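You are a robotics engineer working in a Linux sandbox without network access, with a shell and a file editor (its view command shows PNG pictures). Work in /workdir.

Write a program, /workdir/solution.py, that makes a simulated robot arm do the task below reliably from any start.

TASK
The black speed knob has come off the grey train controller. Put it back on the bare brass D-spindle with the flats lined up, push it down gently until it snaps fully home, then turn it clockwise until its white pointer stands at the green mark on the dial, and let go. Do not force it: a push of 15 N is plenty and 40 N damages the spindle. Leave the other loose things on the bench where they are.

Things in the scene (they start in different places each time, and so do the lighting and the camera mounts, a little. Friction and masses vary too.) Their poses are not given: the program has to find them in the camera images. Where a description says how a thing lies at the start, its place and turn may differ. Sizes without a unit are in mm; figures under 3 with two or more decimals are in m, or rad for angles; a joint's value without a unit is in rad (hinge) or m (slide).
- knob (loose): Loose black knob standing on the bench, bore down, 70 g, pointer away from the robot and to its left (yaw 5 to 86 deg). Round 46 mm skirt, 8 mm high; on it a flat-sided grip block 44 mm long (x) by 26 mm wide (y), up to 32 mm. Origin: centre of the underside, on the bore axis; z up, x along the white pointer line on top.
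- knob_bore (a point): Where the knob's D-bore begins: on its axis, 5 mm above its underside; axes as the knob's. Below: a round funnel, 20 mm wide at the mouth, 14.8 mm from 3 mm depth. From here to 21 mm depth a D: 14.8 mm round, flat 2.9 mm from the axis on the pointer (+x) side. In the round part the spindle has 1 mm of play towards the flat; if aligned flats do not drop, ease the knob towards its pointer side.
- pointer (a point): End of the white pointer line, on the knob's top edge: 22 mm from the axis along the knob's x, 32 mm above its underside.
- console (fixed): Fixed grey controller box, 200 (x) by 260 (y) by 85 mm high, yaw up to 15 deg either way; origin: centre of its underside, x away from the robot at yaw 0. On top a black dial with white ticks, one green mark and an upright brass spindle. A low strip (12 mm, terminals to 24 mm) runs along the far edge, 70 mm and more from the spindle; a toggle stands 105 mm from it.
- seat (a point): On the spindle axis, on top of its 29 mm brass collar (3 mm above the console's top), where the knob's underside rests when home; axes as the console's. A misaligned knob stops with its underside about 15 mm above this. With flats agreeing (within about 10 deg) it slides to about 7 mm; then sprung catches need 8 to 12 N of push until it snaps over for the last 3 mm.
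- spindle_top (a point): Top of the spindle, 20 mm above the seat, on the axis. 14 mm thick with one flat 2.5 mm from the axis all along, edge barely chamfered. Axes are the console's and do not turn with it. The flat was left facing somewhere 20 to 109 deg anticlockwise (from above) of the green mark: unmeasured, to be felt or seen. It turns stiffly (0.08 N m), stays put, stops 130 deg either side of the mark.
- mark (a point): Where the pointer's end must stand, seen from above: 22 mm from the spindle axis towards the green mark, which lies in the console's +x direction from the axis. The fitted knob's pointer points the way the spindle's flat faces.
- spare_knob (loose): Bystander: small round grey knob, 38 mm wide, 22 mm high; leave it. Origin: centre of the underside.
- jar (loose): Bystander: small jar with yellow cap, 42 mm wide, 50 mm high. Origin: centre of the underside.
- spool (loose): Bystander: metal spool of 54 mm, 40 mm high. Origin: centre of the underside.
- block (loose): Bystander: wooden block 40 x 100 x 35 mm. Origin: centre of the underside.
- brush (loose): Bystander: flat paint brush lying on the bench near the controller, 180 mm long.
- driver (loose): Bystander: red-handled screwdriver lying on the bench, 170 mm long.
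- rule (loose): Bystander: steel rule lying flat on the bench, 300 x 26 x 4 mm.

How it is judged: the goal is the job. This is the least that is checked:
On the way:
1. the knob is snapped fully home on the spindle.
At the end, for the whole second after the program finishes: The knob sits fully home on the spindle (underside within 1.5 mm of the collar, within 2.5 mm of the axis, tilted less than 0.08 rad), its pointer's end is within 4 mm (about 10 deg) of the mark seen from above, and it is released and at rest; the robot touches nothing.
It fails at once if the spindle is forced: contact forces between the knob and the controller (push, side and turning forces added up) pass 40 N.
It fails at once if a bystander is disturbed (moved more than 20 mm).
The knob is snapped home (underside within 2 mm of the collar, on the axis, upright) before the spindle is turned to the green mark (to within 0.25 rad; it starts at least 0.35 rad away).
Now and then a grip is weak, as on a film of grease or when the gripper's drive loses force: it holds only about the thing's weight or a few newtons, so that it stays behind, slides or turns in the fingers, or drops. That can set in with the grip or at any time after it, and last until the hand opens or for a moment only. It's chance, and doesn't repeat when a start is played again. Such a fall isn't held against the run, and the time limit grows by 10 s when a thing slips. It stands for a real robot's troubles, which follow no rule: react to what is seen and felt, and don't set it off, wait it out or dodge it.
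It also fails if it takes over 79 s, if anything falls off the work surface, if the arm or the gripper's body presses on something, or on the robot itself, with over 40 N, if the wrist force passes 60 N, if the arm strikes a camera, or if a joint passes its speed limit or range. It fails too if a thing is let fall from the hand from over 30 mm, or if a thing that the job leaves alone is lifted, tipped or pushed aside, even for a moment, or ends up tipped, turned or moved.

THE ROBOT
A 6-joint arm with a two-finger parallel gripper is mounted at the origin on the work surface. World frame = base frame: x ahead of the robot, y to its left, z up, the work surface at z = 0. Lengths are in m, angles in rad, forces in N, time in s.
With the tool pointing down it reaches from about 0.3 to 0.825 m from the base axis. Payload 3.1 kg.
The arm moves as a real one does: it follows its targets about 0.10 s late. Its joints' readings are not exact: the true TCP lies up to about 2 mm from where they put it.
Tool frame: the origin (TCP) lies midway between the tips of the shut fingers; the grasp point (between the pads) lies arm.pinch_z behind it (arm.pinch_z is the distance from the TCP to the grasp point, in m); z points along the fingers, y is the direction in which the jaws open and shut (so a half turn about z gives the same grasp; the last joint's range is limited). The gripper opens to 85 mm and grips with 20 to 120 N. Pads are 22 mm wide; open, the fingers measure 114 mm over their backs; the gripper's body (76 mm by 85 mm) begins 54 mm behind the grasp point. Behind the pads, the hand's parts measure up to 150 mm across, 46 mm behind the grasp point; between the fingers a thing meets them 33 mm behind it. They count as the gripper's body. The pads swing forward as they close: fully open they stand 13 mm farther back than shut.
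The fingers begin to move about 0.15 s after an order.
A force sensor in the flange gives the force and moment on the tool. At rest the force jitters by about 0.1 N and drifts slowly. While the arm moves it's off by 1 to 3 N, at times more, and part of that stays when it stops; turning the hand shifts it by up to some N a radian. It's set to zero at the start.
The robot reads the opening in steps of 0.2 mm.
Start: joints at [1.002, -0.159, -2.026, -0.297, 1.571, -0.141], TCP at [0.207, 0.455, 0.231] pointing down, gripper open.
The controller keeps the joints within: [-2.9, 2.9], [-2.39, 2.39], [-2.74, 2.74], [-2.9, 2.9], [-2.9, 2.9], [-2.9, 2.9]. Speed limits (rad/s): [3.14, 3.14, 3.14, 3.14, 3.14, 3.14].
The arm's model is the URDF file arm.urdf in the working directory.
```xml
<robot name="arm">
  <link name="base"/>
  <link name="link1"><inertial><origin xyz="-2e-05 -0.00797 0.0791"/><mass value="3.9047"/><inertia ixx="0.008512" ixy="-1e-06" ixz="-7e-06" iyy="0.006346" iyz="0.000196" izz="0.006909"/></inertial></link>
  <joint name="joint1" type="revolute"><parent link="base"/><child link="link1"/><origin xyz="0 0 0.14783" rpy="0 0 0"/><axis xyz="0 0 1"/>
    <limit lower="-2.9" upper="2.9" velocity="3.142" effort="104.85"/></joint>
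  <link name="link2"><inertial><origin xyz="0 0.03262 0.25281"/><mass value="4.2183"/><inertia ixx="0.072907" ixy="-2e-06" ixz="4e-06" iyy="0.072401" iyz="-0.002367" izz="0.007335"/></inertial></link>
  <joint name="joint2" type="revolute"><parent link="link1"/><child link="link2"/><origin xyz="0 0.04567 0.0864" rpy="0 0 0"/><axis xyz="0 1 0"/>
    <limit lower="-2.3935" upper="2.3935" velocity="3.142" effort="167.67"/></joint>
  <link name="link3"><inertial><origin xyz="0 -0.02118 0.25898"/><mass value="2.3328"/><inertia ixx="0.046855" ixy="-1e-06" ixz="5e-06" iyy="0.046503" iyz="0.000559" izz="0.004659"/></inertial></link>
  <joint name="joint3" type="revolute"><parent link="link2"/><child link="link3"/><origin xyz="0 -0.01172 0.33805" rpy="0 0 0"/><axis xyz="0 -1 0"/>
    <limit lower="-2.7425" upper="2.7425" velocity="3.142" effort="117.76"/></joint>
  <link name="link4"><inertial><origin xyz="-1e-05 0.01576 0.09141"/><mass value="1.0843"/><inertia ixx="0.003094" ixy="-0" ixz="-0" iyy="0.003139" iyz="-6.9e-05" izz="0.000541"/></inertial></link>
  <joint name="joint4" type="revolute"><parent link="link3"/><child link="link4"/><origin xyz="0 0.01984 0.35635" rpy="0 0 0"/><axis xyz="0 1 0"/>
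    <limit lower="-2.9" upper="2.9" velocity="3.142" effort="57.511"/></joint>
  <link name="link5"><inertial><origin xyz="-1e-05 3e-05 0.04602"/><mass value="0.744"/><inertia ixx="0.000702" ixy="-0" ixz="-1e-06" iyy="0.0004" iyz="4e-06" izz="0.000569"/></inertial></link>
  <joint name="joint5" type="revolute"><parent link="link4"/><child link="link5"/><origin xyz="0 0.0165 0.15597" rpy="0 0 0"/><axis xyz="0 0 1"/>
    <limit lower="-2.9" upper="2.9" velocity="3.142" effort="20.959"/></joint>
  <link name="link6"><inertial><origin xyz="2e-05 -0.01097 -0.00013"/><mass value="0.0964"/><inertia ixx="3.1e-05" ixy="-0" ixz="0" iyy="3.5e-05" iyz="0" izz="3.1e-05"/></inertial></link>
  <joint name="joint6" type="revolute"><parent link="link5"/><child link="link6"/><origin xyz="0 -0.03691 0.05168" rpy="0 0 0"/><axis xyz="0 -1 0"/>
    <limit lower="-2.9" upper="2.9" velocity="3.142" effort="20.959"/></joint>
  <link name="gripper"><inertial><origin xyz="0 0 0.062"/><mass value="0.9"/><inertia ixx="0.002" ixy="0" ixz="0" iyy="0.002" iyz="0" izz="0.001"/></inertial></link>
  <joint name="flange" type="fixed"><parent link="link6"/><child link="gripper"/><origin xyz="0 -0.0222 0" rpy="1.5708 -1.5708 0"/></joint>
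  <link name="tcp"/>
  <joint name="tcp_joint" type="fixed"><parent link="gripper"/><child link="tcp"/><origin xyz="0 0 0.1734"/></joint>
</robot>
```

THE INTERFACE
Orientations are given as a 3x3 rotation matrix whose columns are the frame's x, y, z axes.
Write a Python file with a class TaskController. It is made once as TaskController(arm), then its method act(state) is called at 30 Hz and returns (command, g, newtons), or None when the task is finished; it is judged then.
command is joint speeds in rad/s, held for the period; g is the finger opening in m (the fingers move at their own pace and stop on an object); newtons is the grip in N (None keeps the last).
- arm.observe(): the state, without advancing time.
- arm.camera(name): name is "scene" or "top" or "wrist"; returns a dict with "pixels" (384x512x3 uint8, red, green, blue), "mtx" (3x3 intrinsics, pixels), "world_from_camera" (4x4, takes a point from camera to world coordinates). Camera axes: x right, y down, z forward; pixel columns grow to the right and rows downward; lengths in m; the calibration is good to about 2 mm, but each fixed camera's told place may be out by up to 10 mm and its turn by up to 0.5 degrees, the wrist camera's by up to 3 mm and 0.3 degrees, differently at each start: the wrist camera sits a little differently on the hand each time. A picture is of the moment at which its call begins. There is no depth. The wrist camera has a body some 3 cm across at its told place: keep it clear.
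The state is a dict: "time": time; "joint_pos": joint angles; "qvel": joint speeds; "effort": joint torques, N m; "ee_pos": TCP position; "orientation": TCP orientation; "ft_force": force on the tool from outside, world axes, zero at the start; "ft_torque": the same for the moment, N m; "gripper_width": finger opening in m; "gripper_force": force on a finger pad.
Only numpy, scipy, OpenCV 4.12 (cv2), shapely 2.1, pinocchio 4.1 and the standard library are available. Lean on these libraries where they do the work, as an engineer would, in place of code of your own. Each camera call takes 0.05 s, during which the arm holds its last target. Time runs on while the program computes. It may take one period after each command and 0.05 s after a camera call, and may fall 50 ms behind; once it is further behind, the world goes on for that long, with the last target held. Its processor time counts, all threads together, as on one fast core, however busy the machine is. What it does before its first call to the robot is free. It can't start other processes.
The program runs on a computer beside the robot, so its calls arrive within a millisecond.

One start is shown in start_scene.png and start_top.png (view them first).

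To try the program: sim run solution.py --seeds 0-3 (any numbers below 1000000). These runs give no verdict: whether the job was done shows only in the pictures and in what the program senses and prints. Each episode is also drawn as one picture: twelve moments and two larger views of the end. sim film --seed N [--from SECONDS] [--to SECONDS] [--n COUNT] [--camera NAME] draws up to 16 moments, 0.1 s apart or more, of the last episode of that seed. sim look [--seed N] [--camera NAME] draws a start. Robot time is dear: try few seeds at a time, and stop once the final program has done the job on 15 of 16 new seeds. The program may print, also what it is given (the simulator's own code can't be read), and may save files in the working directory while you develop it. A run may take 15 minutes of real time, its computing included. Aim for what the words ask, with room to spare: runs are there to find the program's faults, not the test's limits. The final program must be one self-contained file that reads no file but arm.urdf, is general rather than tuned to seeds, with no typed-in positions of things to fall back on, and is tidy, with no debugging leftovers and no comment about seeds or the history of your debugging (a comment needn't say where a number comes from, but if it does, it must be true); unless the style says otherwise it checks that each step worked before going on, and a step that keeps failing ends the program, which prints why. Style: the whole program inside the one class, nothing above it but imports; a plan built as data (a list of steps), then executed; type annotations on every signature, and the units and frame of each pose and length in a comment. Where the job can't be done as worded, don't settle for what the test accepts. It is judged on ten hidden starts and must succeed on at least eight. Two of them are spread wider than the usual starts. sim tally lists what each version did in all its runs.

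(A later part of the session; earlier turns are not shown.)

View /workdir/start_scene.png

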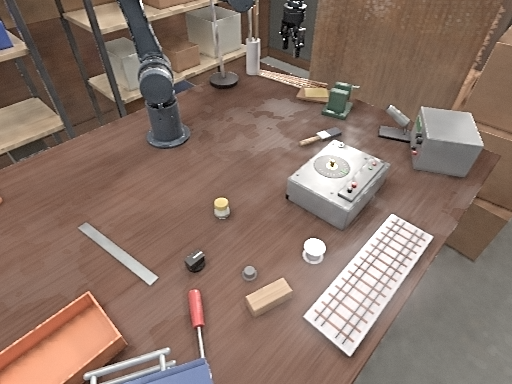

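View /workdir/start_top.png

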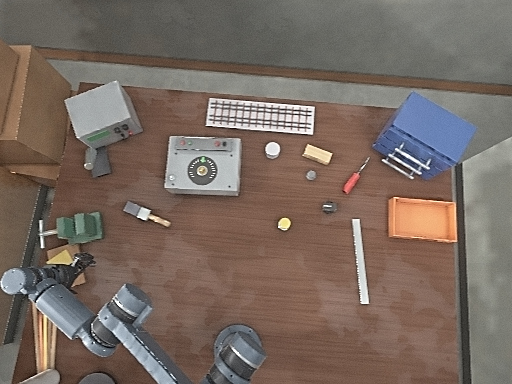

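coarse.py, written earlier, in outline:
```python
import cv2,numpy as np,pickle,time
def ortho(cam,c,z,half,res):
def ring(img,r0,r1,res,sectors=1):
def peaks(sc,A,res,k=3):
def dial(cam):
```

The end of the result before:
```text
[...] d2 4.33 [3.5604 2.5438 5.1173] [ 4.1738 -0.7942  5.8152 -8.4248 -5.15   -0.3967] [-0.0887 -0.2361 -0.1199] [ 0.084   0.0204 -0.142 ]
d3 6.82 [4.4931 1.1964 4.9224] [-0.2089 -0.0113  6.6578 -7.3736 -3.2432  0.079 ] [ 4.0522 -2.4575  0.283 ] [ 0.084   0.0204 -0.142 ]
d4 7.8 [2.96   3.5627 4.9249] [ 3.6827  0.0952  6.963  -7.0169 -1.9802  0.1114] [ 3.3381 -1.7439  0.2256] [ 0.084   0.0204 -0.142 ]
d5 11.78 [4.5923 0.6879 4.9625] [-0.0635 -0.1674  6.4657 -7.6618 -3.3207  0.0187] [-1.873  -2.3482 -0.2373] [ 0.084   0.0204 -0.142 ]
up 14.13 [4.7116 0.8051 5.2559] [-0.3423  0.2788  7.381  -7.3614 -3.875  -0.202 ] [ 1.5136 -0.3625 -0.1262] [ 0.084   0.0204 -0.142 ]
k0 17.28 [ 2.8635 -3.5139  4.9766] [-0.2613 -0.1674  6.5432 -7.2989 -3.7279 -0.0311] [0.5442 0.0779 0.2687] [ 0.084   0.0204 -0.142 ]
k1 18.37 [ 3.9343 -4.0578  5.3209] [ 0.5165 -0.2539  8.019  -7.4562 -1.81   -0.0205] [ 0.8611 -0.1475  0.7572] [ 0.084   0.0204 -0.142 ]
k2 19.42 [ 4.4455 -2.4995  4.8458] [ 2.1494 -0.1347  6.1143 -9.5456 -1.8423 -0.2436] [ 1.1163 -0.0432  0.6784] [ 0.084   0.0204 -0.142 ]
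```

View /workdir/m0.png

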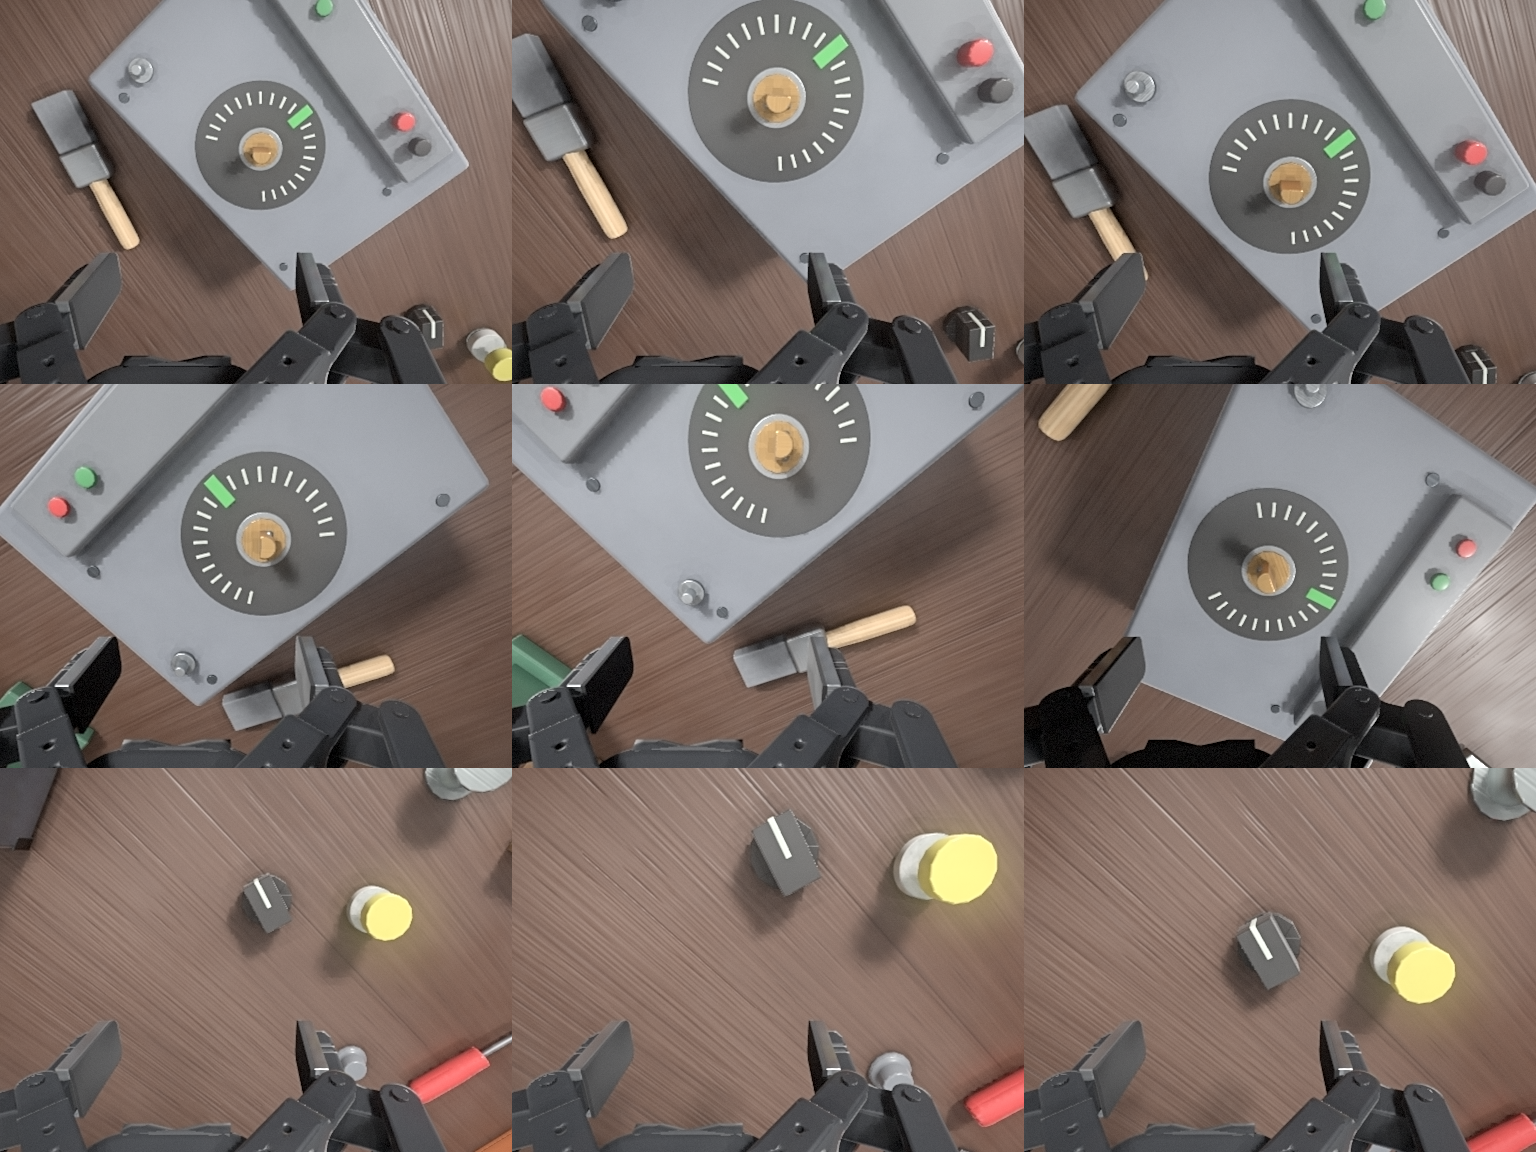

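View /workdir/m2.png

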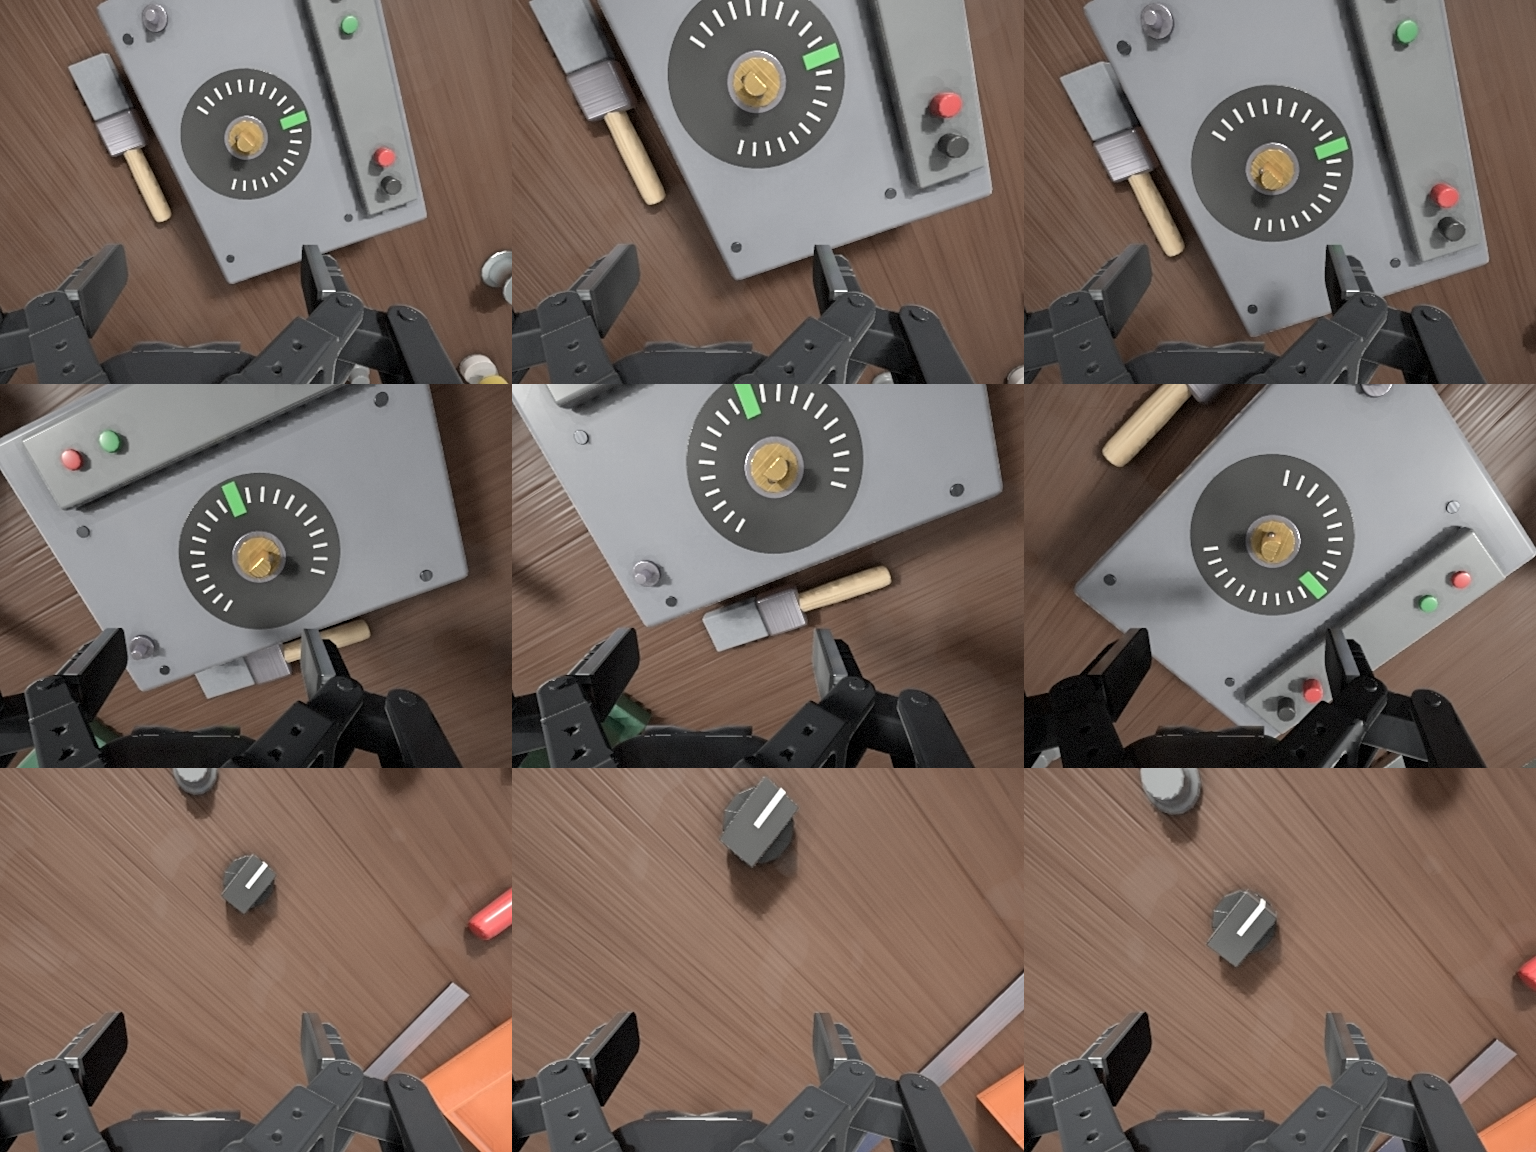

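```bash
cd /workdir; cat > v2.py <<'E'
import pickle,glob,cv2,numpy as np
from coarse import *
np.set_printoptions(precision=2,suppress=True,linewidth=200)
rows=[]
for i,f in enumerate(sorted(glob.glob('d/run_*'))):
    log,sh=pickle.load(open(f,'rb'))
    r=[]
    for t,s,c in sh:
        if t[0]=='d':
            p=c['pixels'].astype(int); m=((p[...,0]-p[...,2]>60)&(p[...,1]-p[...,2]>30)).astype(np.uint8); m[:,:210]=0;m[:,300:]=0;m[215:]=0
            y,x=np.nonzero(m); x=int(np.median(x));y=int(np.median(y))
            r.append(cv2.resize(c['pixels'][y-32:y+32,x-32:x+32,::-1],None,fx=4.5,fy=4.5,interpolation=cv2.INTER_CUBIC))
    rows.append(np.hstack(r))
cv2.imwrite('m.png',np.vstack(rows))
q0=np.array([1.002, -0.159, -2.026, -0.297, 1.571, -0.141])
for st,q,p in log[55:130:2]+log[190:225]:
    print(round(st['time'],2),(st['joint_pos']-(q-log[0][1]+q0))*1e3,st['qvel'],st['ft_force'],st['ft_torque'],p[:3]*1e3)
E
python v2.py
```

View /workdir/m.png

```text
1.93 [-0.89 -1.48 -2.54  0.68 -2.75  0.66] [ 0.    0.02  0.02 -0.    0.01 -0.01] [ 0.03 -0.21 -0.2 ] [-0.02  0.01  0.01] [465.68 253.61 190.  ]
2.0 [-0.83 -0.72 -1.68  0.49 -2.08  0.18] [-0.    0.01  0.01 -0.    0.01 -0.  ] [-0.13 -0.28 -0.17] [-0.02  0.01  0.01] [465.68 253.61 190.  ]
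2.07 [-0.8  -0.32 -1.19  0.38 -1.6   0.05] [ 0.    0.    0.    0.    0.01 -0.  ] [ 0.09 -0.46 -0.03] [-0.02 -0.    0.01] [465.68 253.61 190.  ]
2.13 [-0.86 -0.09 -0.9   0.33 -1.29  0.02] [ 0.  0.  0. -0.  0.  0.] [ 0.14 -0.1  -0.3 ] [-0.03  0.01  0.01] [465.68 253.61 190.  ]
2.2 [-0.84  0.07 -0.7   0.3  -1.   -0.01] [-0.  0.  0. -0.  0. -0.] [-0.41 -0.31 -0.47] [-0.02  0.01  0.02] [465.68 253.61 190.  ]
2.27 [-0.8   0.18 -0.53  0.27 -0.8  -0.  ] [ 0.  0.  0. -0.  0. -0.] [-0.39 -0.16 -0.27] [-0.02  0.02  0.  ] [465.68 253.61 190.  ]
2.38 [-0.73  0.37 -0.07  0.53 -0.56  0.09] [-0.  0.  0. -0.  0.  0.] [-0.23 -0.23 -0.35] [-0.02  0.02  0.01] [465.64 253.54 189.91]
2.45 [ 1.18  1.51  6.75  5.69 -0.48  1.98] [ 0.    0.   -0.   -0.03  0.    0.  ] [-0.43 -0.4  -0.34] [-0.02  0.03  0.01] [464.97 252.21 188.05]
2.52 [ 6.67  4.4  26.2  17.08 -0.3   5.58] [-0.01 -0.02 -0.06 -0.18  0.   -0.05] [0.44 0.11 1.01] [ 0.02 -0.    0.01] [462.98 248.31 182.58]
2.58 [14.28  7.93 44.92 29.1  -0.3  10.19] [-0.04  0.   -0.37 -0.27 -0.   -0.1 ] [1.93 0.47 3.23] [ 0.03 -0.06  0.01] [459.72 241.9  173.59]
2.65 [22.2  10.64 53.9  41.82 -0.32 13.88] [-0.08 -0.03 -0.51 -0.43 -0.   -0.15] [ 0.48 -0.15  1.14] [-0.02 -0.01  0.02] [455.7 234.  162.5]
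2.72 [27.06  9.55 55.75 45.7   4.33 15.28] [-0.19 -0.04 -0.56 -0.51  0.33 -0.17] [-0.11  0.63  0.87] [-0.    0.04  0.02] [451.67 226.09 151.41]
2.78 [24.33  7.96 48.5  41.46  5.08 13.84] [-0.19 -0.01 -0.54 -0.49 -0.01 -0.17] [ 0.99 -0.08  0.81] [-0.02  0.02 -0.  ] [448.41 219.68 142.42]
2.85 [18.78  7.18 34.54 30.06  5.08  9.86] [-0.17  0.   -0.41 -0.39 -0.   -0.13] [ 0.17 -0.19 -0.44] [-0.03  0.01 -0.01] [446.43 215.78 136.95]
2.92 [10.88  6.84 19.05 15.5   5.08  4.87] [-0.13 -0.   -0.23 -0.24  0.   -0.08] [ 0.82 -0.6  -0.81] [-0.04  0.03 -0.  ] [445.75 214.45 135.09]
2.98 [2.82 6.52 8.47 5.11 5.07 1.47] [-0.11 -0.02 -0.1  -0.09 -0.   -0.03] [ 1.03 -0.94  0.12] [-0.03 -0.    0.01] [445.72 214.39 135.  ]
3.05 [-0.11  5.1   4.73  1.36  1.35  0.34] [ 0.01 -0.03 -0.03 -0.03  0.08 -0.01] [-0.13 -0.03 -0.48] [0.   0.04 0.  ] [445.72 214.39 135.  ]
3.12 [0.59 3.49 3.38 0.19 1.81 0.05] [ 0.   -0.02 -0.02 -0.01 -0.   -0.  ] [-0.07 -0.1  -0.21] [-0.    0.01  0.  ] [445.72 214.39 135.  ]
3.18 [ 0.39  2.4   2.39  0.05  1.79 -0.03] [-0.   -0.01 -0.01 -0.    0.   -0.  ] [ 0.2  -0.24  0.2 ] [-0.02 -0.    0.01] [445.72 214.39 135.  ]
3.25 [ 0.33  1.63  1.65  0.07  1.68 -0.03] [-0.   -0.01 -0.01  0.   -0.04  0.  ] [-0.    0.34 -0.17] [0.01 0.01 0.01] [445.72 214.39 135.  ]
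3.32 [ 0.22  1.13  1.12  0.06  0.85 -0.03] [-0.   -0.01 -0.01  0.   -0.01 -0.  ] [ 0.28 -0.7  -0.07] [-0.02  0.01  0.  ] [445.72 214.39 135.  ]
3.43 [-0.06  0.38  0.21  0.06  0.44 -0.2 ] [ 0. -0. -0. -0. -0.  0.] [-0.04 -0.32 -0.46] [-0.02 -0.    0.01] [445.77 214.5  135.  ]
3.5 [-3.7  -5.74 -5.74  0.24  0.29 -3.86] [ 0. -0. -0.  0. -0.  0.] [ 0.28 -0.46 -0.49] [-0.02 -0.01  0.01] [446.91 216.74 135.  ]
3.57 [-13.46 -21.77 -21.99   0.44  -0.03 -13.99] [ 0.03  0.09  0.05  0.01 -0.01 -0.  ] [-0.53 -1.07  0.54] [-0.07  0.05  0.  ] [450.13 223.05 135.  ]
3.63 [-21.95 -34.54 -37.54   0.45  -2.15 -20.09] [ 0.17  0.29  0.28 -0.   -0.02  0.18] [-1.6  -0.56 -1.38] [-0.05  0.1   0.01] [455.12 232.87 135.  ]
3.7 [-25.25 -41.13 -44.22  -0.95  -2.21 -23.32] [ 0.23  0.4   0.42 -0.   -0.    0.22] [ 0.39 -0.27  0.06] [-0.07  0.03  0.03] [460.81 244.04 135.  ]
3.77 [-23.65 -39.06 -43.    -2.84  -2.15 -22.05] [ 0.24  0.42  0.44 -0.   -0.    0.23] [ 0.6  -1.52  0.1 ] [-0.06  0.02  0.04] [465.8  253.85 135.  ]
3.83 [-17.9  -29.31 -33.42  -4.48  -2.1  -16.8 ] [0.2  0.35 0.37 0.   0.   0.19] [ 0.93 -1.   -1.09] [-0.04 -0.02  0.03] [469.02 260.17 135.  ]
3.9 [ -9.47 -16.12 -19.37  -5.13  -2.11  -9.59] [ 0.15  0.22  0.24  0.   -0.    0.12] [ 0.66  0.6  -1.28] [ 0.01 -0.02  0.01] [470.16 262.41 135.  ]
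3.97 [-1.32 -6.46 -8.56 -5.16 -2.1  -4.13] [ 0.1   0.09  0.1   0.   -0.    0.05] [ 0.44 -0.03  0.72] [-0.01  0.03  0.02] [470.21 262.52 135.  ]
4.03 [ 4.41 -3.14 -4.46 -4.39 -2.12 -2.02] [0.07 0.03 0.03 0.03 0.   0.02] [ 1.06 -0.84  0.75] [-0.04 -0.01  0.04] [470.21 262.52 135.  ]
4.1 [ 5.38 -1.89 -3.11 -2.95  3.51 -1.22] [-0.01  0.02  0.02  0.02 -0.25  0.01] [ 0.44 -0.84  0.4 ] [-0.07 -0.03  0.02] [470.21 262.52 135.  ]
4.17 [ 4.37 -1.25 -2.29 -2.09 -1.96 -0.85] [-0.01  0.01  0.01  0.01  0.    0.  ] [ 0.35 -0.83  0.07] [-0.07 -0.02  0.02] [470.21 262.52 135.  ]
4.23 [ 4.24 -0.8  -1.66 -1.52 -1.9  -0.63] [0.   0.   0.01 0.01 0.   0.  ] [-0.07 -0.6  -0.04] [-0.04  0.    0.02] [470.21 262.52 135.  ]
4.3 [ 4.18 -0.45 -1.24 -1.07 -1.93 -0.47] [-0.    0.01  0.01  0.    0.    0.  ] [-0.09 -0.66  0.08] [-0.05  0.01  0.02] [470.21 262.52 135.  ]
4.42 [ 3.7  -0.02 -0.77 -0.55 -1.88 -0.35] [-0.02  0.    0.01  0.   -0.    0.  ] [ 0.49 -0.21  0.37] [-0.03  0.01  0.01] [470.21 262.52 135.  ]
4.48 [ 2.63  0.04 -0.7  -0.36 -1.9  -1.87] [-0.01  0.    0.    0.    0.    0.01] [0.19 0.04 0.07] [-0.01  0.01  0.  ] [470.23 262.57 135.  ]
4.55 [ 1.54 -0.15 -0.91 -0.26 -1.28 -6.37] [-0.01  0.    0.01  0.    0.01  0.05] [ 0.35 -0.56  0.28] [-0.04  0.01  0.02] [470.29 262.76 135.  ]
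6.58 [-1.52  0.48 -0.23  0.17 -0.63  0.01] [ 0.01 -0.    0.   -0.   -0.    0.  ] [ 3.78 -2.19  0.31] [-0.14 -0.21 -0.15] [485.45 312.29 135.  ]
6.62 [-1.23  0.48 -0.25  0.16 -0.19  0.06] [ 0.01  0.   -0.    0.    0.02  0.  ] [ 3.73 -2.03 -0.39] [-0.14 -0.21 -0.14] [485.45 312.29 135.  ]
6.65 [-0.93  0.48 -0.24  0.17 -0.    0.06] [ 0.01  0.    0.   -0.    0.    0.  ] [ 4.33 -2.38 -0.1 ] [-0.17 -0.23 -0.15] [485.45 312.29 135.  ]
6.68 [-0.7   0.49 -0.23  0.17  0.01  0.06] [ 0.01  0.    0.   -0.   -0.   -0.  ] [ 4.01 -2.41  0.04] [-0.16 -0.23 -0.15] [485.45 312.29 135.  ]
6.72 [-0.54  0.48 -0.24  0.17  0.01  0.08] [ 0. -0. -0. -0.  0. -0.] [ 3.83 -2.99  0.03] [-0.16 -0.24 -0.15] [485.45 312.29 135.  ]
6.75 [-0.38  0.49 -0.24  0.17  0.01  0.07] [ 0.01 -0.   -0.   -0.    0.   -0.  ] [ 4.21 -3.    0.06] [-0.16 -0.23 -0.15] [485.45 312.29 135.  ]
6.78 [-0.26  0.49 -0.25  0.17  0.01  0.06] [ 0. -0. -0.  0. -0.  0.] [ 4.05 -2.52  0.07] [-0.16 -0.24 -0.16] [485.45 312.29 135.  ]
6.82 [-0.15  0.49 -0.24  0.18  0.01  0.07] [ 0.  0. -0. -0. -0. -0.] [ 4.05 -2.46  0.28] [-0.17 -0.24 -0.16] [485.45 312.29 135.  ]
6.9 [-0.19  0.64 -0.06  0.2   0.   -0.1 ] [ 0. -0.  0. -0. -0.  0.] [ 3.92 -2.44  0.03] [-0.16 -0.23 -0.15] [485.35 312.34 135.  ]
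6.93 [-1.2   1.6   1.12  0.44  0.   -1.15] [ 0.  0. -0.  0.  0. -0.] [ 4.17 -2.76 -0.12] [-0.17 -0.23 -0.15] [484.69 312.7  135.  ]
6.97 [-3.53  3.85  3.9   0.94 -0.01 -3.68] [ 0.01 -0.   -0.    0.   -0.    0.  ] [ 3.94 -2.62 -0.11] [-0.16 -0.24 -0.15] [483.14 313.55 135.  ]
7.0 [-7.31  7.59  8.48  1.78 -0.03 -6.39] [ 0.02 -0.   -0.    0.    0.    0.05] [ 4.23 -2.5  -0.14] [-0.17 -0.23 -0.15] [480.55 314.97 135.  ]
7.03 [-12.52  12.79  14.82   2.95  -0.02 -10.14] [ 0.03 -0.   -0.   -0.   -0.    0.09] [ 3.96 -2.89 -0.43] [-0.19 -0.22 -0.14] [476.92 316.95 135.  ]
7.07 [-19.16  18.12  21.48   4.24   0.02 -14.04] [ 0.02 -0.08 -0.09 -0.   -0.    0.13] [ 4.65 -1.89  0.  ] [-0.12 -0.29 -0.15] [472.41 319.41 135.  ]
7.1 [-26.88  21.53  25.6    5.72  -0.6  -17.57] [ 0.07 -0.13 -0.17 -0.   -0.1   0.18] [ 5.33 -3.82  0.31] [-0.24 -0.35 -0.16] [467.25 322.23 135.  ]
7.13 [-30.87  23.94  27.97   7.26  -0.64 -20.38] [ 0.26 -0.18 -0.24  0.    0.05  0.21] [ 5.64 -5.56  0.35] [-0.33 -0.42 -0.16] [461.76 325.23 135.  ]
7.17 [-29.93  24.67  28.08   8.75  -0.1  -22.14] [ 0.33 -0.22 -0.27 -0.    0.    0.24] [ 2.44 -1.23  0.66] [-0.1  -0.22 -0.14] [456.26 328.23 135.  ]
7.2 [-27.87  24.07  26.75   9.03  -0.14 -22.61] [ 0.33 -0.23 -0.28 -0.05  0.    0.26] [ 2.64 -1.31  0.11] [-0.15 -0.2  -0.14] [451.11 331.05 135.  ]
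7.23 [-24.93  22.18  24.38   8.09  -0.13 -21.73] [ 0.32 -0.24 -0.27 -0.06  0.    0.26] [ 3.72 -2.4  -0.12] [-0.13 -0.21 -0.14] [446.59 333.51 135.  ]
7.27 [-20.64  19.17  21.14   6.87  -0.13 -19.54] [ 0.32 -0.22 -0.25 -0.06 -0.    0.25] [ 4.68 -3.49  0.48] [-0.18 -0.21 -0.15] [442.97 335.49 135.  ]
7.3 [-14.6   15.5   17.24   5.66  -0.15 -16.28] [ 0.32 -0.19 -0.22 -0.05 -0.    0.22] [ 3.41 -2.59  0.44] [-0.17 -0.19 -0.14] [440.37 336.91 135.  ]
7.33 [ -6.73  11.61  12.96   4.6   -0.14 -12.33] [ 0.32 -0.16 -0.17 -0.04 -0.    0.18] [ 2.86 -2.11  0.76] [-0.14 -0.2  -0.15] [438.82 337.76 135.  ]
7.37 [ 0.75  7.7   8.65  3.78  7.48 -8.25] [ 0.15 -0.13 -0.14 -0.02  0.65  0.14] [ 2.85 -1.1   0.3 ] [-0.1  -0.11 -0.14] [438.17 338.12 135.  ]
7.4 [ 3.62  4.57  5.24  2.96  8.75 -4.74] [ 0.02 -0.07 -0.08 -0.02 -0.03  0.09] [1.36 0.27 0.39] [ 0.12 -0.01 -0.14] [438.06 338.17 135.  ]
7.43 [ 4.07  2.71  3.15  2.3   5.83 -2.42] [ 0.01 -0.04 -0.05 -0.02 -0.03  0.05] [ 4.1  -2.92  0.35] [-0.18 -0.23 -0.15] [438.06 338.17 135.  ]
7.47 [ 4.51  1.7   1.92  1.88  5.81 -1.15] [ 0.01 -0.02 -0.03 -0.01  0.01  0.03] [ 3.82 -2.43 -0.04] [-0.14 -0.21 -0.15] [438.06 338.17 135.  ]
7.5 [ 4.88  1.2   1.27  1.59  5.29 -0.49] [ 0.   -0.01 -0.02 -0.01 -0.03  0.01] [ 4.18 -1.99  0.11] [-0.12 -0.22 -0.15] [438.06 338.17 135.  ]
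7.53 [ 4.66  0.97  0.89  1.35  4.4  -0.16] [-0.01 -0.   -0.01 -0.01 -0.03  0.01] [ 3.97 -1.95  0.02] [-0.13 -0.22 -0.15] [438.06 338.17 135.  ]
7.57 [4.39 0.88 0.68 1.17 3.68 0.  ] [-0.01 -0.   -0.01 -0.01 -0.02  0.01] [ 3.85 -2.3   0.05] [-0.14 -0.23 -0.15] [438.06 338.17 135.  ]
7.6 [4.42 0.82 0.53 1.04 3.17 0.07] [ 0.   -0.   -0.01 -0.   -0.01  0.  ] [ 3.97 -2.1  -0.53] [-0.14 -0.22 -0.14] [438.06 338.17 135.  ]
7.63 [4.5  0.77 0.39 0.92 2.81 0.11] [-0.   -0.   -0.   -0.   -0.01  0.  ] [ 3.76 -1.86  0.  ] [-0.13 -0.22 -0.15] [438.06 338.17 135.  ]
7.67 [4.42 0.74 0.31 0.81 2.39 0.11] [-0.    0.   -0.   -0.   -0.01  0.  ] [ 3.48 -1.76 -0.29] [-0.14 -0.21 -0.14] [438.06 338.17 135.  ]
7.7 [4.41 0.7  0.23 0.72 2.   0.1 ] [ 0.   -0.   -0.   -0.   -0.01  0.  ] [ 3.84 -2.32 -0.18] [-0.15 -0.22 -0.14] [438.06 338.17 135.  ]
7.73 [4.46 0.66 0.17 0.66 1.78 0.11] [-0.01  0.   -0.   -0.   -0.    0.  ] [ 3.7  -1.63 -0.3 ] [-0.13 -0.2  -0.14] [438.06 338.17 135.  ]
7.77 [4.25 0.62 0.11 0.57 1.55 0.1 ] [-0.01 -0.   -0.   -0.   -0.01 -0.  ] [ 3.73 -1.89 -0.11] [-0.12 -0.2  -0.13] [438.06 338.17 135.  ]
```

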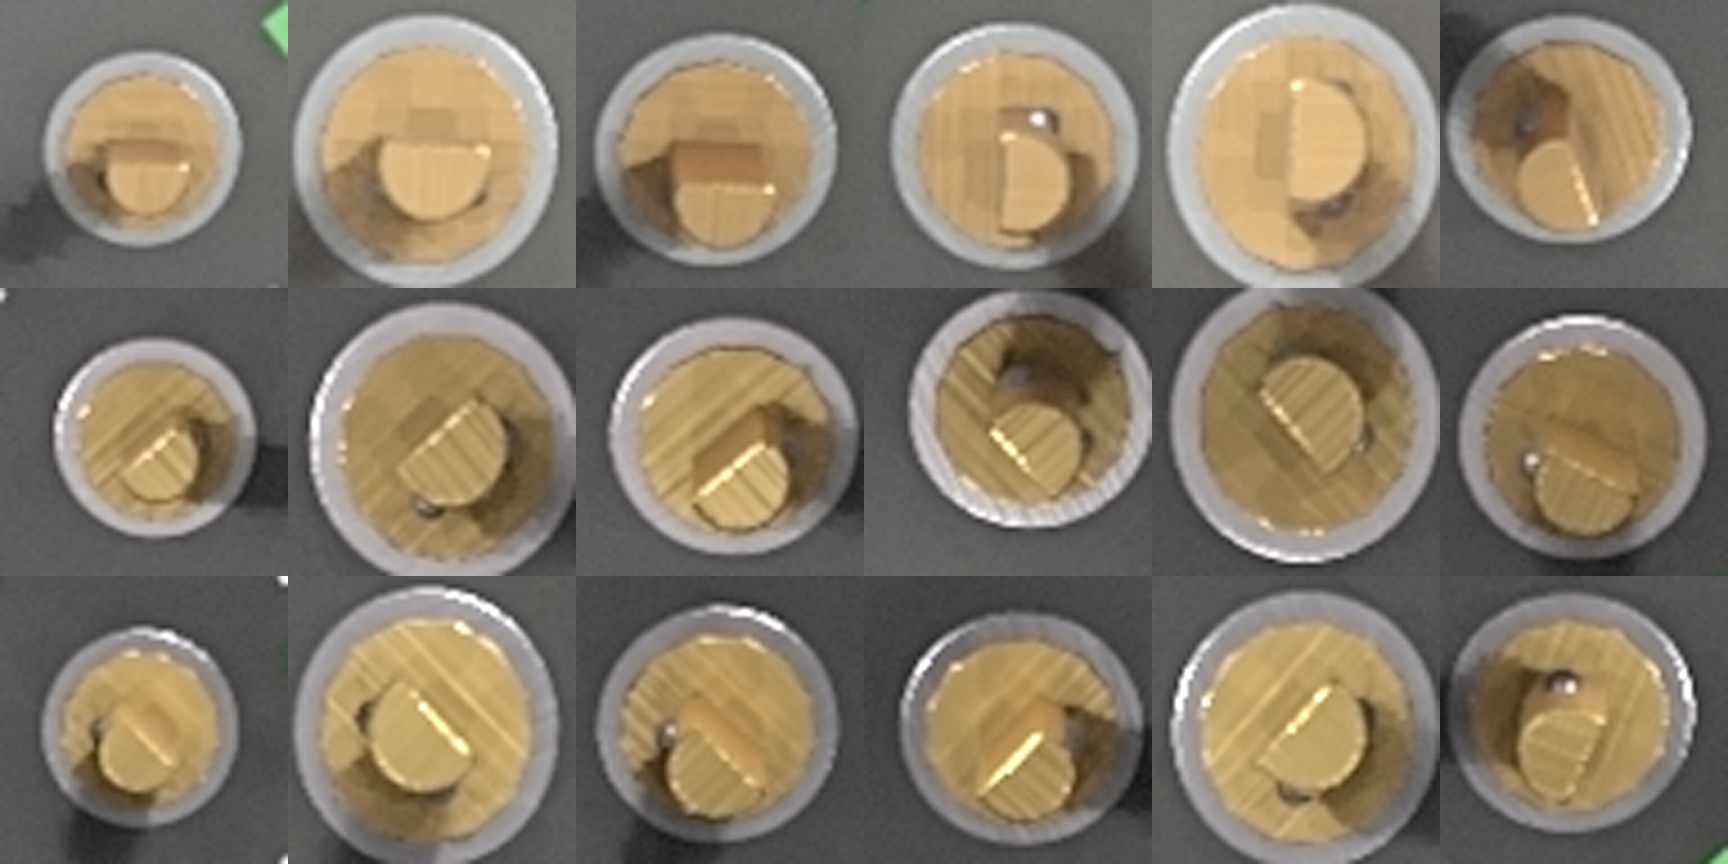

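```bash
cd /workdir; cat > v3.py <<'E'
import pickle,glob,cv2,numpy as np
from coarse import *
from scipy.optimize import least_squares
np.set_printoptions(precision=2,suppress=True,linewidth=200)
def fine(cam,c):
    res=.0005
    im,A=ortho(cam,c,.085,.09,res)
    m=((im[...,0]-im[...,2]>45)&(im[...,1]-im[...,2]>25)).astype(np.float32)
    b=ring(m,0,.014,res)[0]; y,x=np.unravel_index(b.argmax(),b.shape)
    c=A[:2,2]+np.array([x,y])*res
    im,A=ortho(cam,c,.085,.07,res); g=cv2.GaussianBlur(im.mean(2),(0,0),1); n=g.shape[0]//2
    P=cv2.warpPolar(g,(n*4,120),(n,n),n,cv2.INTER_LINEAR); G=np.gradient(P,axis=1); r=np.arange(n*4)*res/4
    G[:,(r<.046)|(r>.059)]=-9
    rr=r[G.argmax(1)]; a=np.arange(120)*2*np.pi/120; pts=np.c_[rr*np.cos(a),rr*np.sin(a)]
    f=least_squares(lambda p:np.hypot(*(pts-p[:2]).T)-p[2],[0,0,np.median(rr)],loss='cauchy',f_scale=.0003)
    yy,xx=np.nonzero(im[...,1]-np.maximum(im[...,0],im[...,2])>30); v=np.c_[xx-n,yy-n]*res-f.x[:2]; v=v[np.hypot(*v.T)<.053]
    return c+f.x[:2],f.x[2],np.mean(abs(f.fun)<.0005),np.degrees(np.arctan2(*v.mean(0)[::-1])),np.hypot(*v.mean(0))
rows=[];r2=[]
for i,f in enumerate(sorted(glob.glob('d/run_*'))[:3]):
    log,sh=pickle.load(open(f,'rb'))
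    top=sh[0][2]; D=np.array(dial(top)[0][:2]); K=[np.array(k[:2]) for k in knob(top) if k[0]>.3 and k[1]<0][0]
    r=[];M=[];B=[];k=[]
    for t,s,c in sh:
        R=s['orientation']
        if t[0]=='d':
            o=fine(c,D); print(t,o[0]*1e3,np.array(o[1:])*[1e3,1,1,1e3],s['ft_torque'],s['joint_pos'][5].round(2))
            r.append(ortho(c,o[0],.108,.014,.000125)[0])
            if t in('d2','d3','d5'): M.append(np.c_[np.eye(2),R[:2,:2]]);B.append(o[0])
        if t in('k1','k2'): k.append(ortho(c,K,.032,.042,.0002)[0])
    x=np.linalg.lstsq(np.vstack(M),np.hstack(B),rcond=None)[0]; print(x*1e3,(np.vstack(M)@x-np.hstack(B))*1e3)
    rows.append(np.hstack(r+[np.mean(r,0)])); r2.append(np.vstack(k))
cv2.imwrite('m.png',np.vstack(rows)[...,::-1]);cv2.imwrite('m1.png',np.hstack(r2)[...,::-1])
q0=np.array([1.002, -0.159, -2.026, -0.297, 1.571, -0.141])
for st,q,p in log[195:260:2]:
    print(round(st['time'],2),(st['joint_pos']-(q-log[0][1]+q0))*1e3,st['qvel'],st['effort'])
E
python v3.py
```

View /workdir/m.png

View /workdir/m1.png

```text
d0 [449.21 245.3 ] [53.9   1.   12.78 41.29] [-0.01  0.02  0.01] -0.74
d1 [449.26 245.32] [54.02  0.93 12.95 41.41] [-0.01  0.01  0.01] -0.81
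d2 [449.49 245.14] [53.93  1.   12.64 41.19] [-0.    0.01  0.  ] -0.72
d3 [451.41 247.74] [53.92  1.   13.14 41.16] [-0.    0.05 -0.07] 0.96
d4 [451.41 248.09] [53.82  0.7  13.45 38.03] [-0.01  0.04 -0.06] 1.05
d5 [451.31 243.25] [53.95  1.   12.58 41.62] [ 0.01 -0.   -0.06] -1.98
[451.74 245.5   -1.37  -1.82] [ 0.01 -0.03  0.01  0.02 -0.02  0.02]
d0 [510.51 280.25] [54.19  0.97 -3.25 41.19] [-0.    0.03 -0.02] -0.74
d1 [510.61 280.48] [54.29  0.79 -3.05 41.54] [-0.02 -0.    0.01] -0.8
d2 [510.66 279.97] [54.31  0.97 -3.43 41.41] [-0.03  0.01 -0.01] -0.72
d3 [508.94 280.34] [54.36  0.96 -3.15 41.26] [-0.18 -0.04  0.22] 0.95
d4 [509.42 280.39] [54.2   0.77 -2.98 38.78] [-0.17 -0.05  0.2 ] 1.03
d5 [511.28 281.28] [54.3   0.99 -3.46 41.5 ] [-0.03  0.13 -0.02] -1.98
[510.01 281.02  -0.64   1.09] [ 0.04 -0.01 -0.01  0.02 -0.03 -0.01]
d0 [502.93 283.39] [53.43  0.99 -6.1  41.02] [-0.03  0.02  0.01] -0.73
d1 [502.86 283.07] [53.44  0.8  -6.03 41.  ] [-0.02  0.02  0.01] -0.79
d2 [503.05 283.42] [53.34  0.99 -6.23 40.87] [-0.04  0.01  0.02] -0.72
d3 [502.53 279.45] [53.32  1.   -5.77 40.7 ] [-0.17 -0.24 -0.16] 0.95
d4 [502.05 279.91] [53.22  0.82 -5.73 39.52] [-0.14 -0.2  -0.13] 1.03
d5 [500.21 284.29] [53.34  0.96 -6.26 41.19] [-0.15  0.12 -0.05] -1.98
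[500.93 281.69   2.46   1.17] [ 0.04 -0.06  0.01  0.04 -0.05  0.02]
6.75 [-0.38  0.49 -0.24  0.17  0.01  0.07] [ 0.01 -0.   -0.   -0.    0.   -0.  ] [  3.99 -13.61  25.43  -1.69   0.77   0.91]
6.82 [-0.15  0.49 -0.24  0.18  0.01  0.07] [ 0.  0. -0. -0. -0. -0.] [  3.97 -13.69  25.44  -1.7    0.76   0.88]
6.93 [-1.2   1.6   1.12  0.44  0.   -1.15] [ 0.  0. -0.  0.  0. -0.] [  4.14 -14.63  24.95  -1.69   0.76   0.92]
7.0 [-7.31  7.59  8.48  1.78 -0.03 -6.39] [ 0.02 -0.   -0.    0.    0.    0.05] [  4.47 -24.63  18.3   -2.13   0.74   0.94]
7.07 [-19.16  18.12  21.48   4.24   0.02 -14.04] [ 0.02 -0.08 -0.09 -0.   -0.    0.13] [  4.63 -36.52   8.06  -3.51   0.73   0.93]
7.13 [-30.87  23.94  27.97   7.26  -0.64 -20.38] [ 0.26 -0.18 -0.24  0.    0.05  0.21] [ 11.61 -35.29   8.44  -6.05   0.74   0.97]
7.2 [-27.87  24.07  26.75   9.03  -0.14 -22.61] [ 0.33 -0.23 -0.28 -0.05  0.    0.26] [  3.95 -33.61  10.25  -7.51   0.73   0.94]
7.27 [-20.64  19.17  21.14   6.87  -0.13 -19.54] [ 0.32 -0.22 -0.25 -0.06 -0.    0.25] [  3.77 -31.29  10.17  -7.28   0.75   0.93]
7.33 [ -6.73  11.61  12.96   4.6   -0.14 -12.33] [ 0.32 -0.16 -0.17 -0.04 -0.    0.18] [  3.61 -29.96  10.37  -7.26   0.76   0.91]
7.4 [ 3.62  4.57  5.24  2.96  8.75 -4.74] [ 0.02 -0.07 -0.08 -0.02 -0.03  0.09] [  1.14 -29.06  10.64  -7.35  -0.22   0.88]
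7.47 [ 4.51  1.7   1.92  1.88  5.81 -1.15] [ 0.01 -0.02 -0.03 -0.01  0.01  0.03] [  3.7  -30.36  10.14  -7.32  -0.9    0.89]
7.53 [ 4.66  0.97  0.89  1.35  4.4  -0.16] [-0.01 -0.   -0.01 -0.01 -0.03  0.01] [  0.25 -30.76  10.01  -7.3   -0.78   0.9 ]
7.6 [4.42 0.82 0.53 1.04 3.17 0.07] [ 0.   -0.   -0.01 -0.   -0.01  0.  ] [ -2.09 -30.98   9.94  -7.28  -0.77   0.91]
7.67 [4.42 0.74 0.31 0.81 2.39 0.11] [-0.    0.   -0.   -0.   -0.01  0.  ] [ -3.98 -30.96   9.94  -7.3   -0.77   0.92]
7.73 [4.46 0.66 0.17 0.66 1.78 0.11] [-0.01  0.   -0.   -0.   -0.    0.  ] [ -4.31 -30.95   9.96  -7.32  -0.82   0.9 ]
7.8 [3.74 0.6  0.06 0.54 1.27 0.1 ] [-0.02  0.    0.   -0.   -0.01 -0.  ] [ -4.03 -30.93   9.94  -7.31  -0.78   0.88]
7.92 [ 2.11  0.51 -0.06  0.4   0.68  0.31] [-0.01 -0.    0.   -0.   -0.    0.  ] [ -3.97 -30.94   9.95  -7.28  -0.8    0.89]
7.98 [ 1.46  0.47 -0.1   0.35  0.45  1.63] [-0.01 -0.    0.   -0.   -0.   -0.  ] [ -3.98 -30.96   9.94  -7.28  -0.78   0.72]
8.05 [ 1.1   0.47 -0.12  0.31  0.3   5.11] [-0.01 -0.   -0.   -0.   -0.    0.  ] [ -3.98 -30.95   9.93  -7.3   -0.79   0.08]
8.12 [ 0.98  0.43 -0.13  0.29  0.18 10.68] [-0.01 -0.   -0.   -0.   -0.   -0.09] [ -4.02 -30.95   9.93  -7.3   -0.78  -0.93]
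8.18 [ 1.06  0.46 -0.14  0.26  0.09 14.18] [-0.01 -0.   -0.   -0.   -0.   -0.12] [ -4.03 -30.95   9.94  -7.29  -0.77  -0.93]
8.25 [ 1.3   0.45 -0.14  0.25  0.02 18.87] [-0.01 -0.   -0.   -0.   -0.   -0.18] [ -4.09 -30.96   9.96  -7.31  -0.81  -0.91]
8.32 [ 1.65  0.46 -0.13  0.24 -0.03 24.46] [-0.02 -0.    0.   -0.   -0.   -0.25] [ -4.1  -30.97   9.94  -7.32  -0.82  -0.92]
8.38 [ 2.09  0.47 -0.11  0.24 -0.07 30.81] [-0.02 -0.   -0.    0.    0.   -0.32] [ -4.1  -30.94   9.95  -7.31  -0.84  -0.93]
8.45 [ 2.58  0.47 -0.11  0.24 -0.06 38.09] [-0.03  0.   -0.   -0.    0.   -0.4 ] [ -4.1  -30.94   9.97  -7.29  -0.78  -0.95]
8.52 [ 3.11  0.49 -0.1   0.24 -0.08 45.74] [-0.03 -0.    0.   -0.   -0.   -0.48] [ -4.13 -30.94   9.95  -7.28  -0.77  -0.99]
8.58 [ 3.66  0.47 -0.08  0.23 -0.06 53.61] [-0.04 -0.   -0.    0.   -0.   -0.57] [ -4.09 -30.94   9.97  -7.29  -0.8   -1.  ]
8.65 [ 4.22  0.48 -0.1   0.24 -0.07 61.6 ] [-0.05 -0.   -0.    0.   -0.   -0.67] [ -4.17 -30.95   9.93  -7.27  -0.8   -0.98]
8.72 [ 4.78  0.45 -0.11  0.24 -0.07 69.64] [-0.05  0.   -0.    0.    0.   -0.76] [ -4.15 -30.94   9.96  -7.29  -0.79  -0.95]
8.78 [ 5.33  0.44 -0.15  0.23 -0.07 77.56] [-0.06 -0.   -0.   -0.    0.   -0.85] [ -4.12 -30.92   9.96  -7.27  -0.76  -0.95]
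8.85 [ 5.87  0.4  -0.18  0.22 -0.07 85.31] [-0.06 -0.    0.    0.   -0.   -0.94] [ -4.14 -30.89   9.94  -7.29  -0.78  -0.99]
8.92 [ 6.4   0.35 -0.23  0.22 -0.07 92.8 ] [-0.07  0.    0.   -0.    0.   -1.03] [ -4.15 -30.88   9.96  -7.3   -0.79  -0.99]
8.98 [ 6.89  0.26 -0.35  0.2  -0.07 99.94] [-0.08  0.    0.    0.    0.   -1.12] [ -4.15 -30.67  10.08  -7.28  -0.83  -1.  ]
[ WARN:0@2.079] global loadsave.cpp:1063 imwrite_ Unsupported depth image for selected encoder is fallbacked to CV_8U.
```

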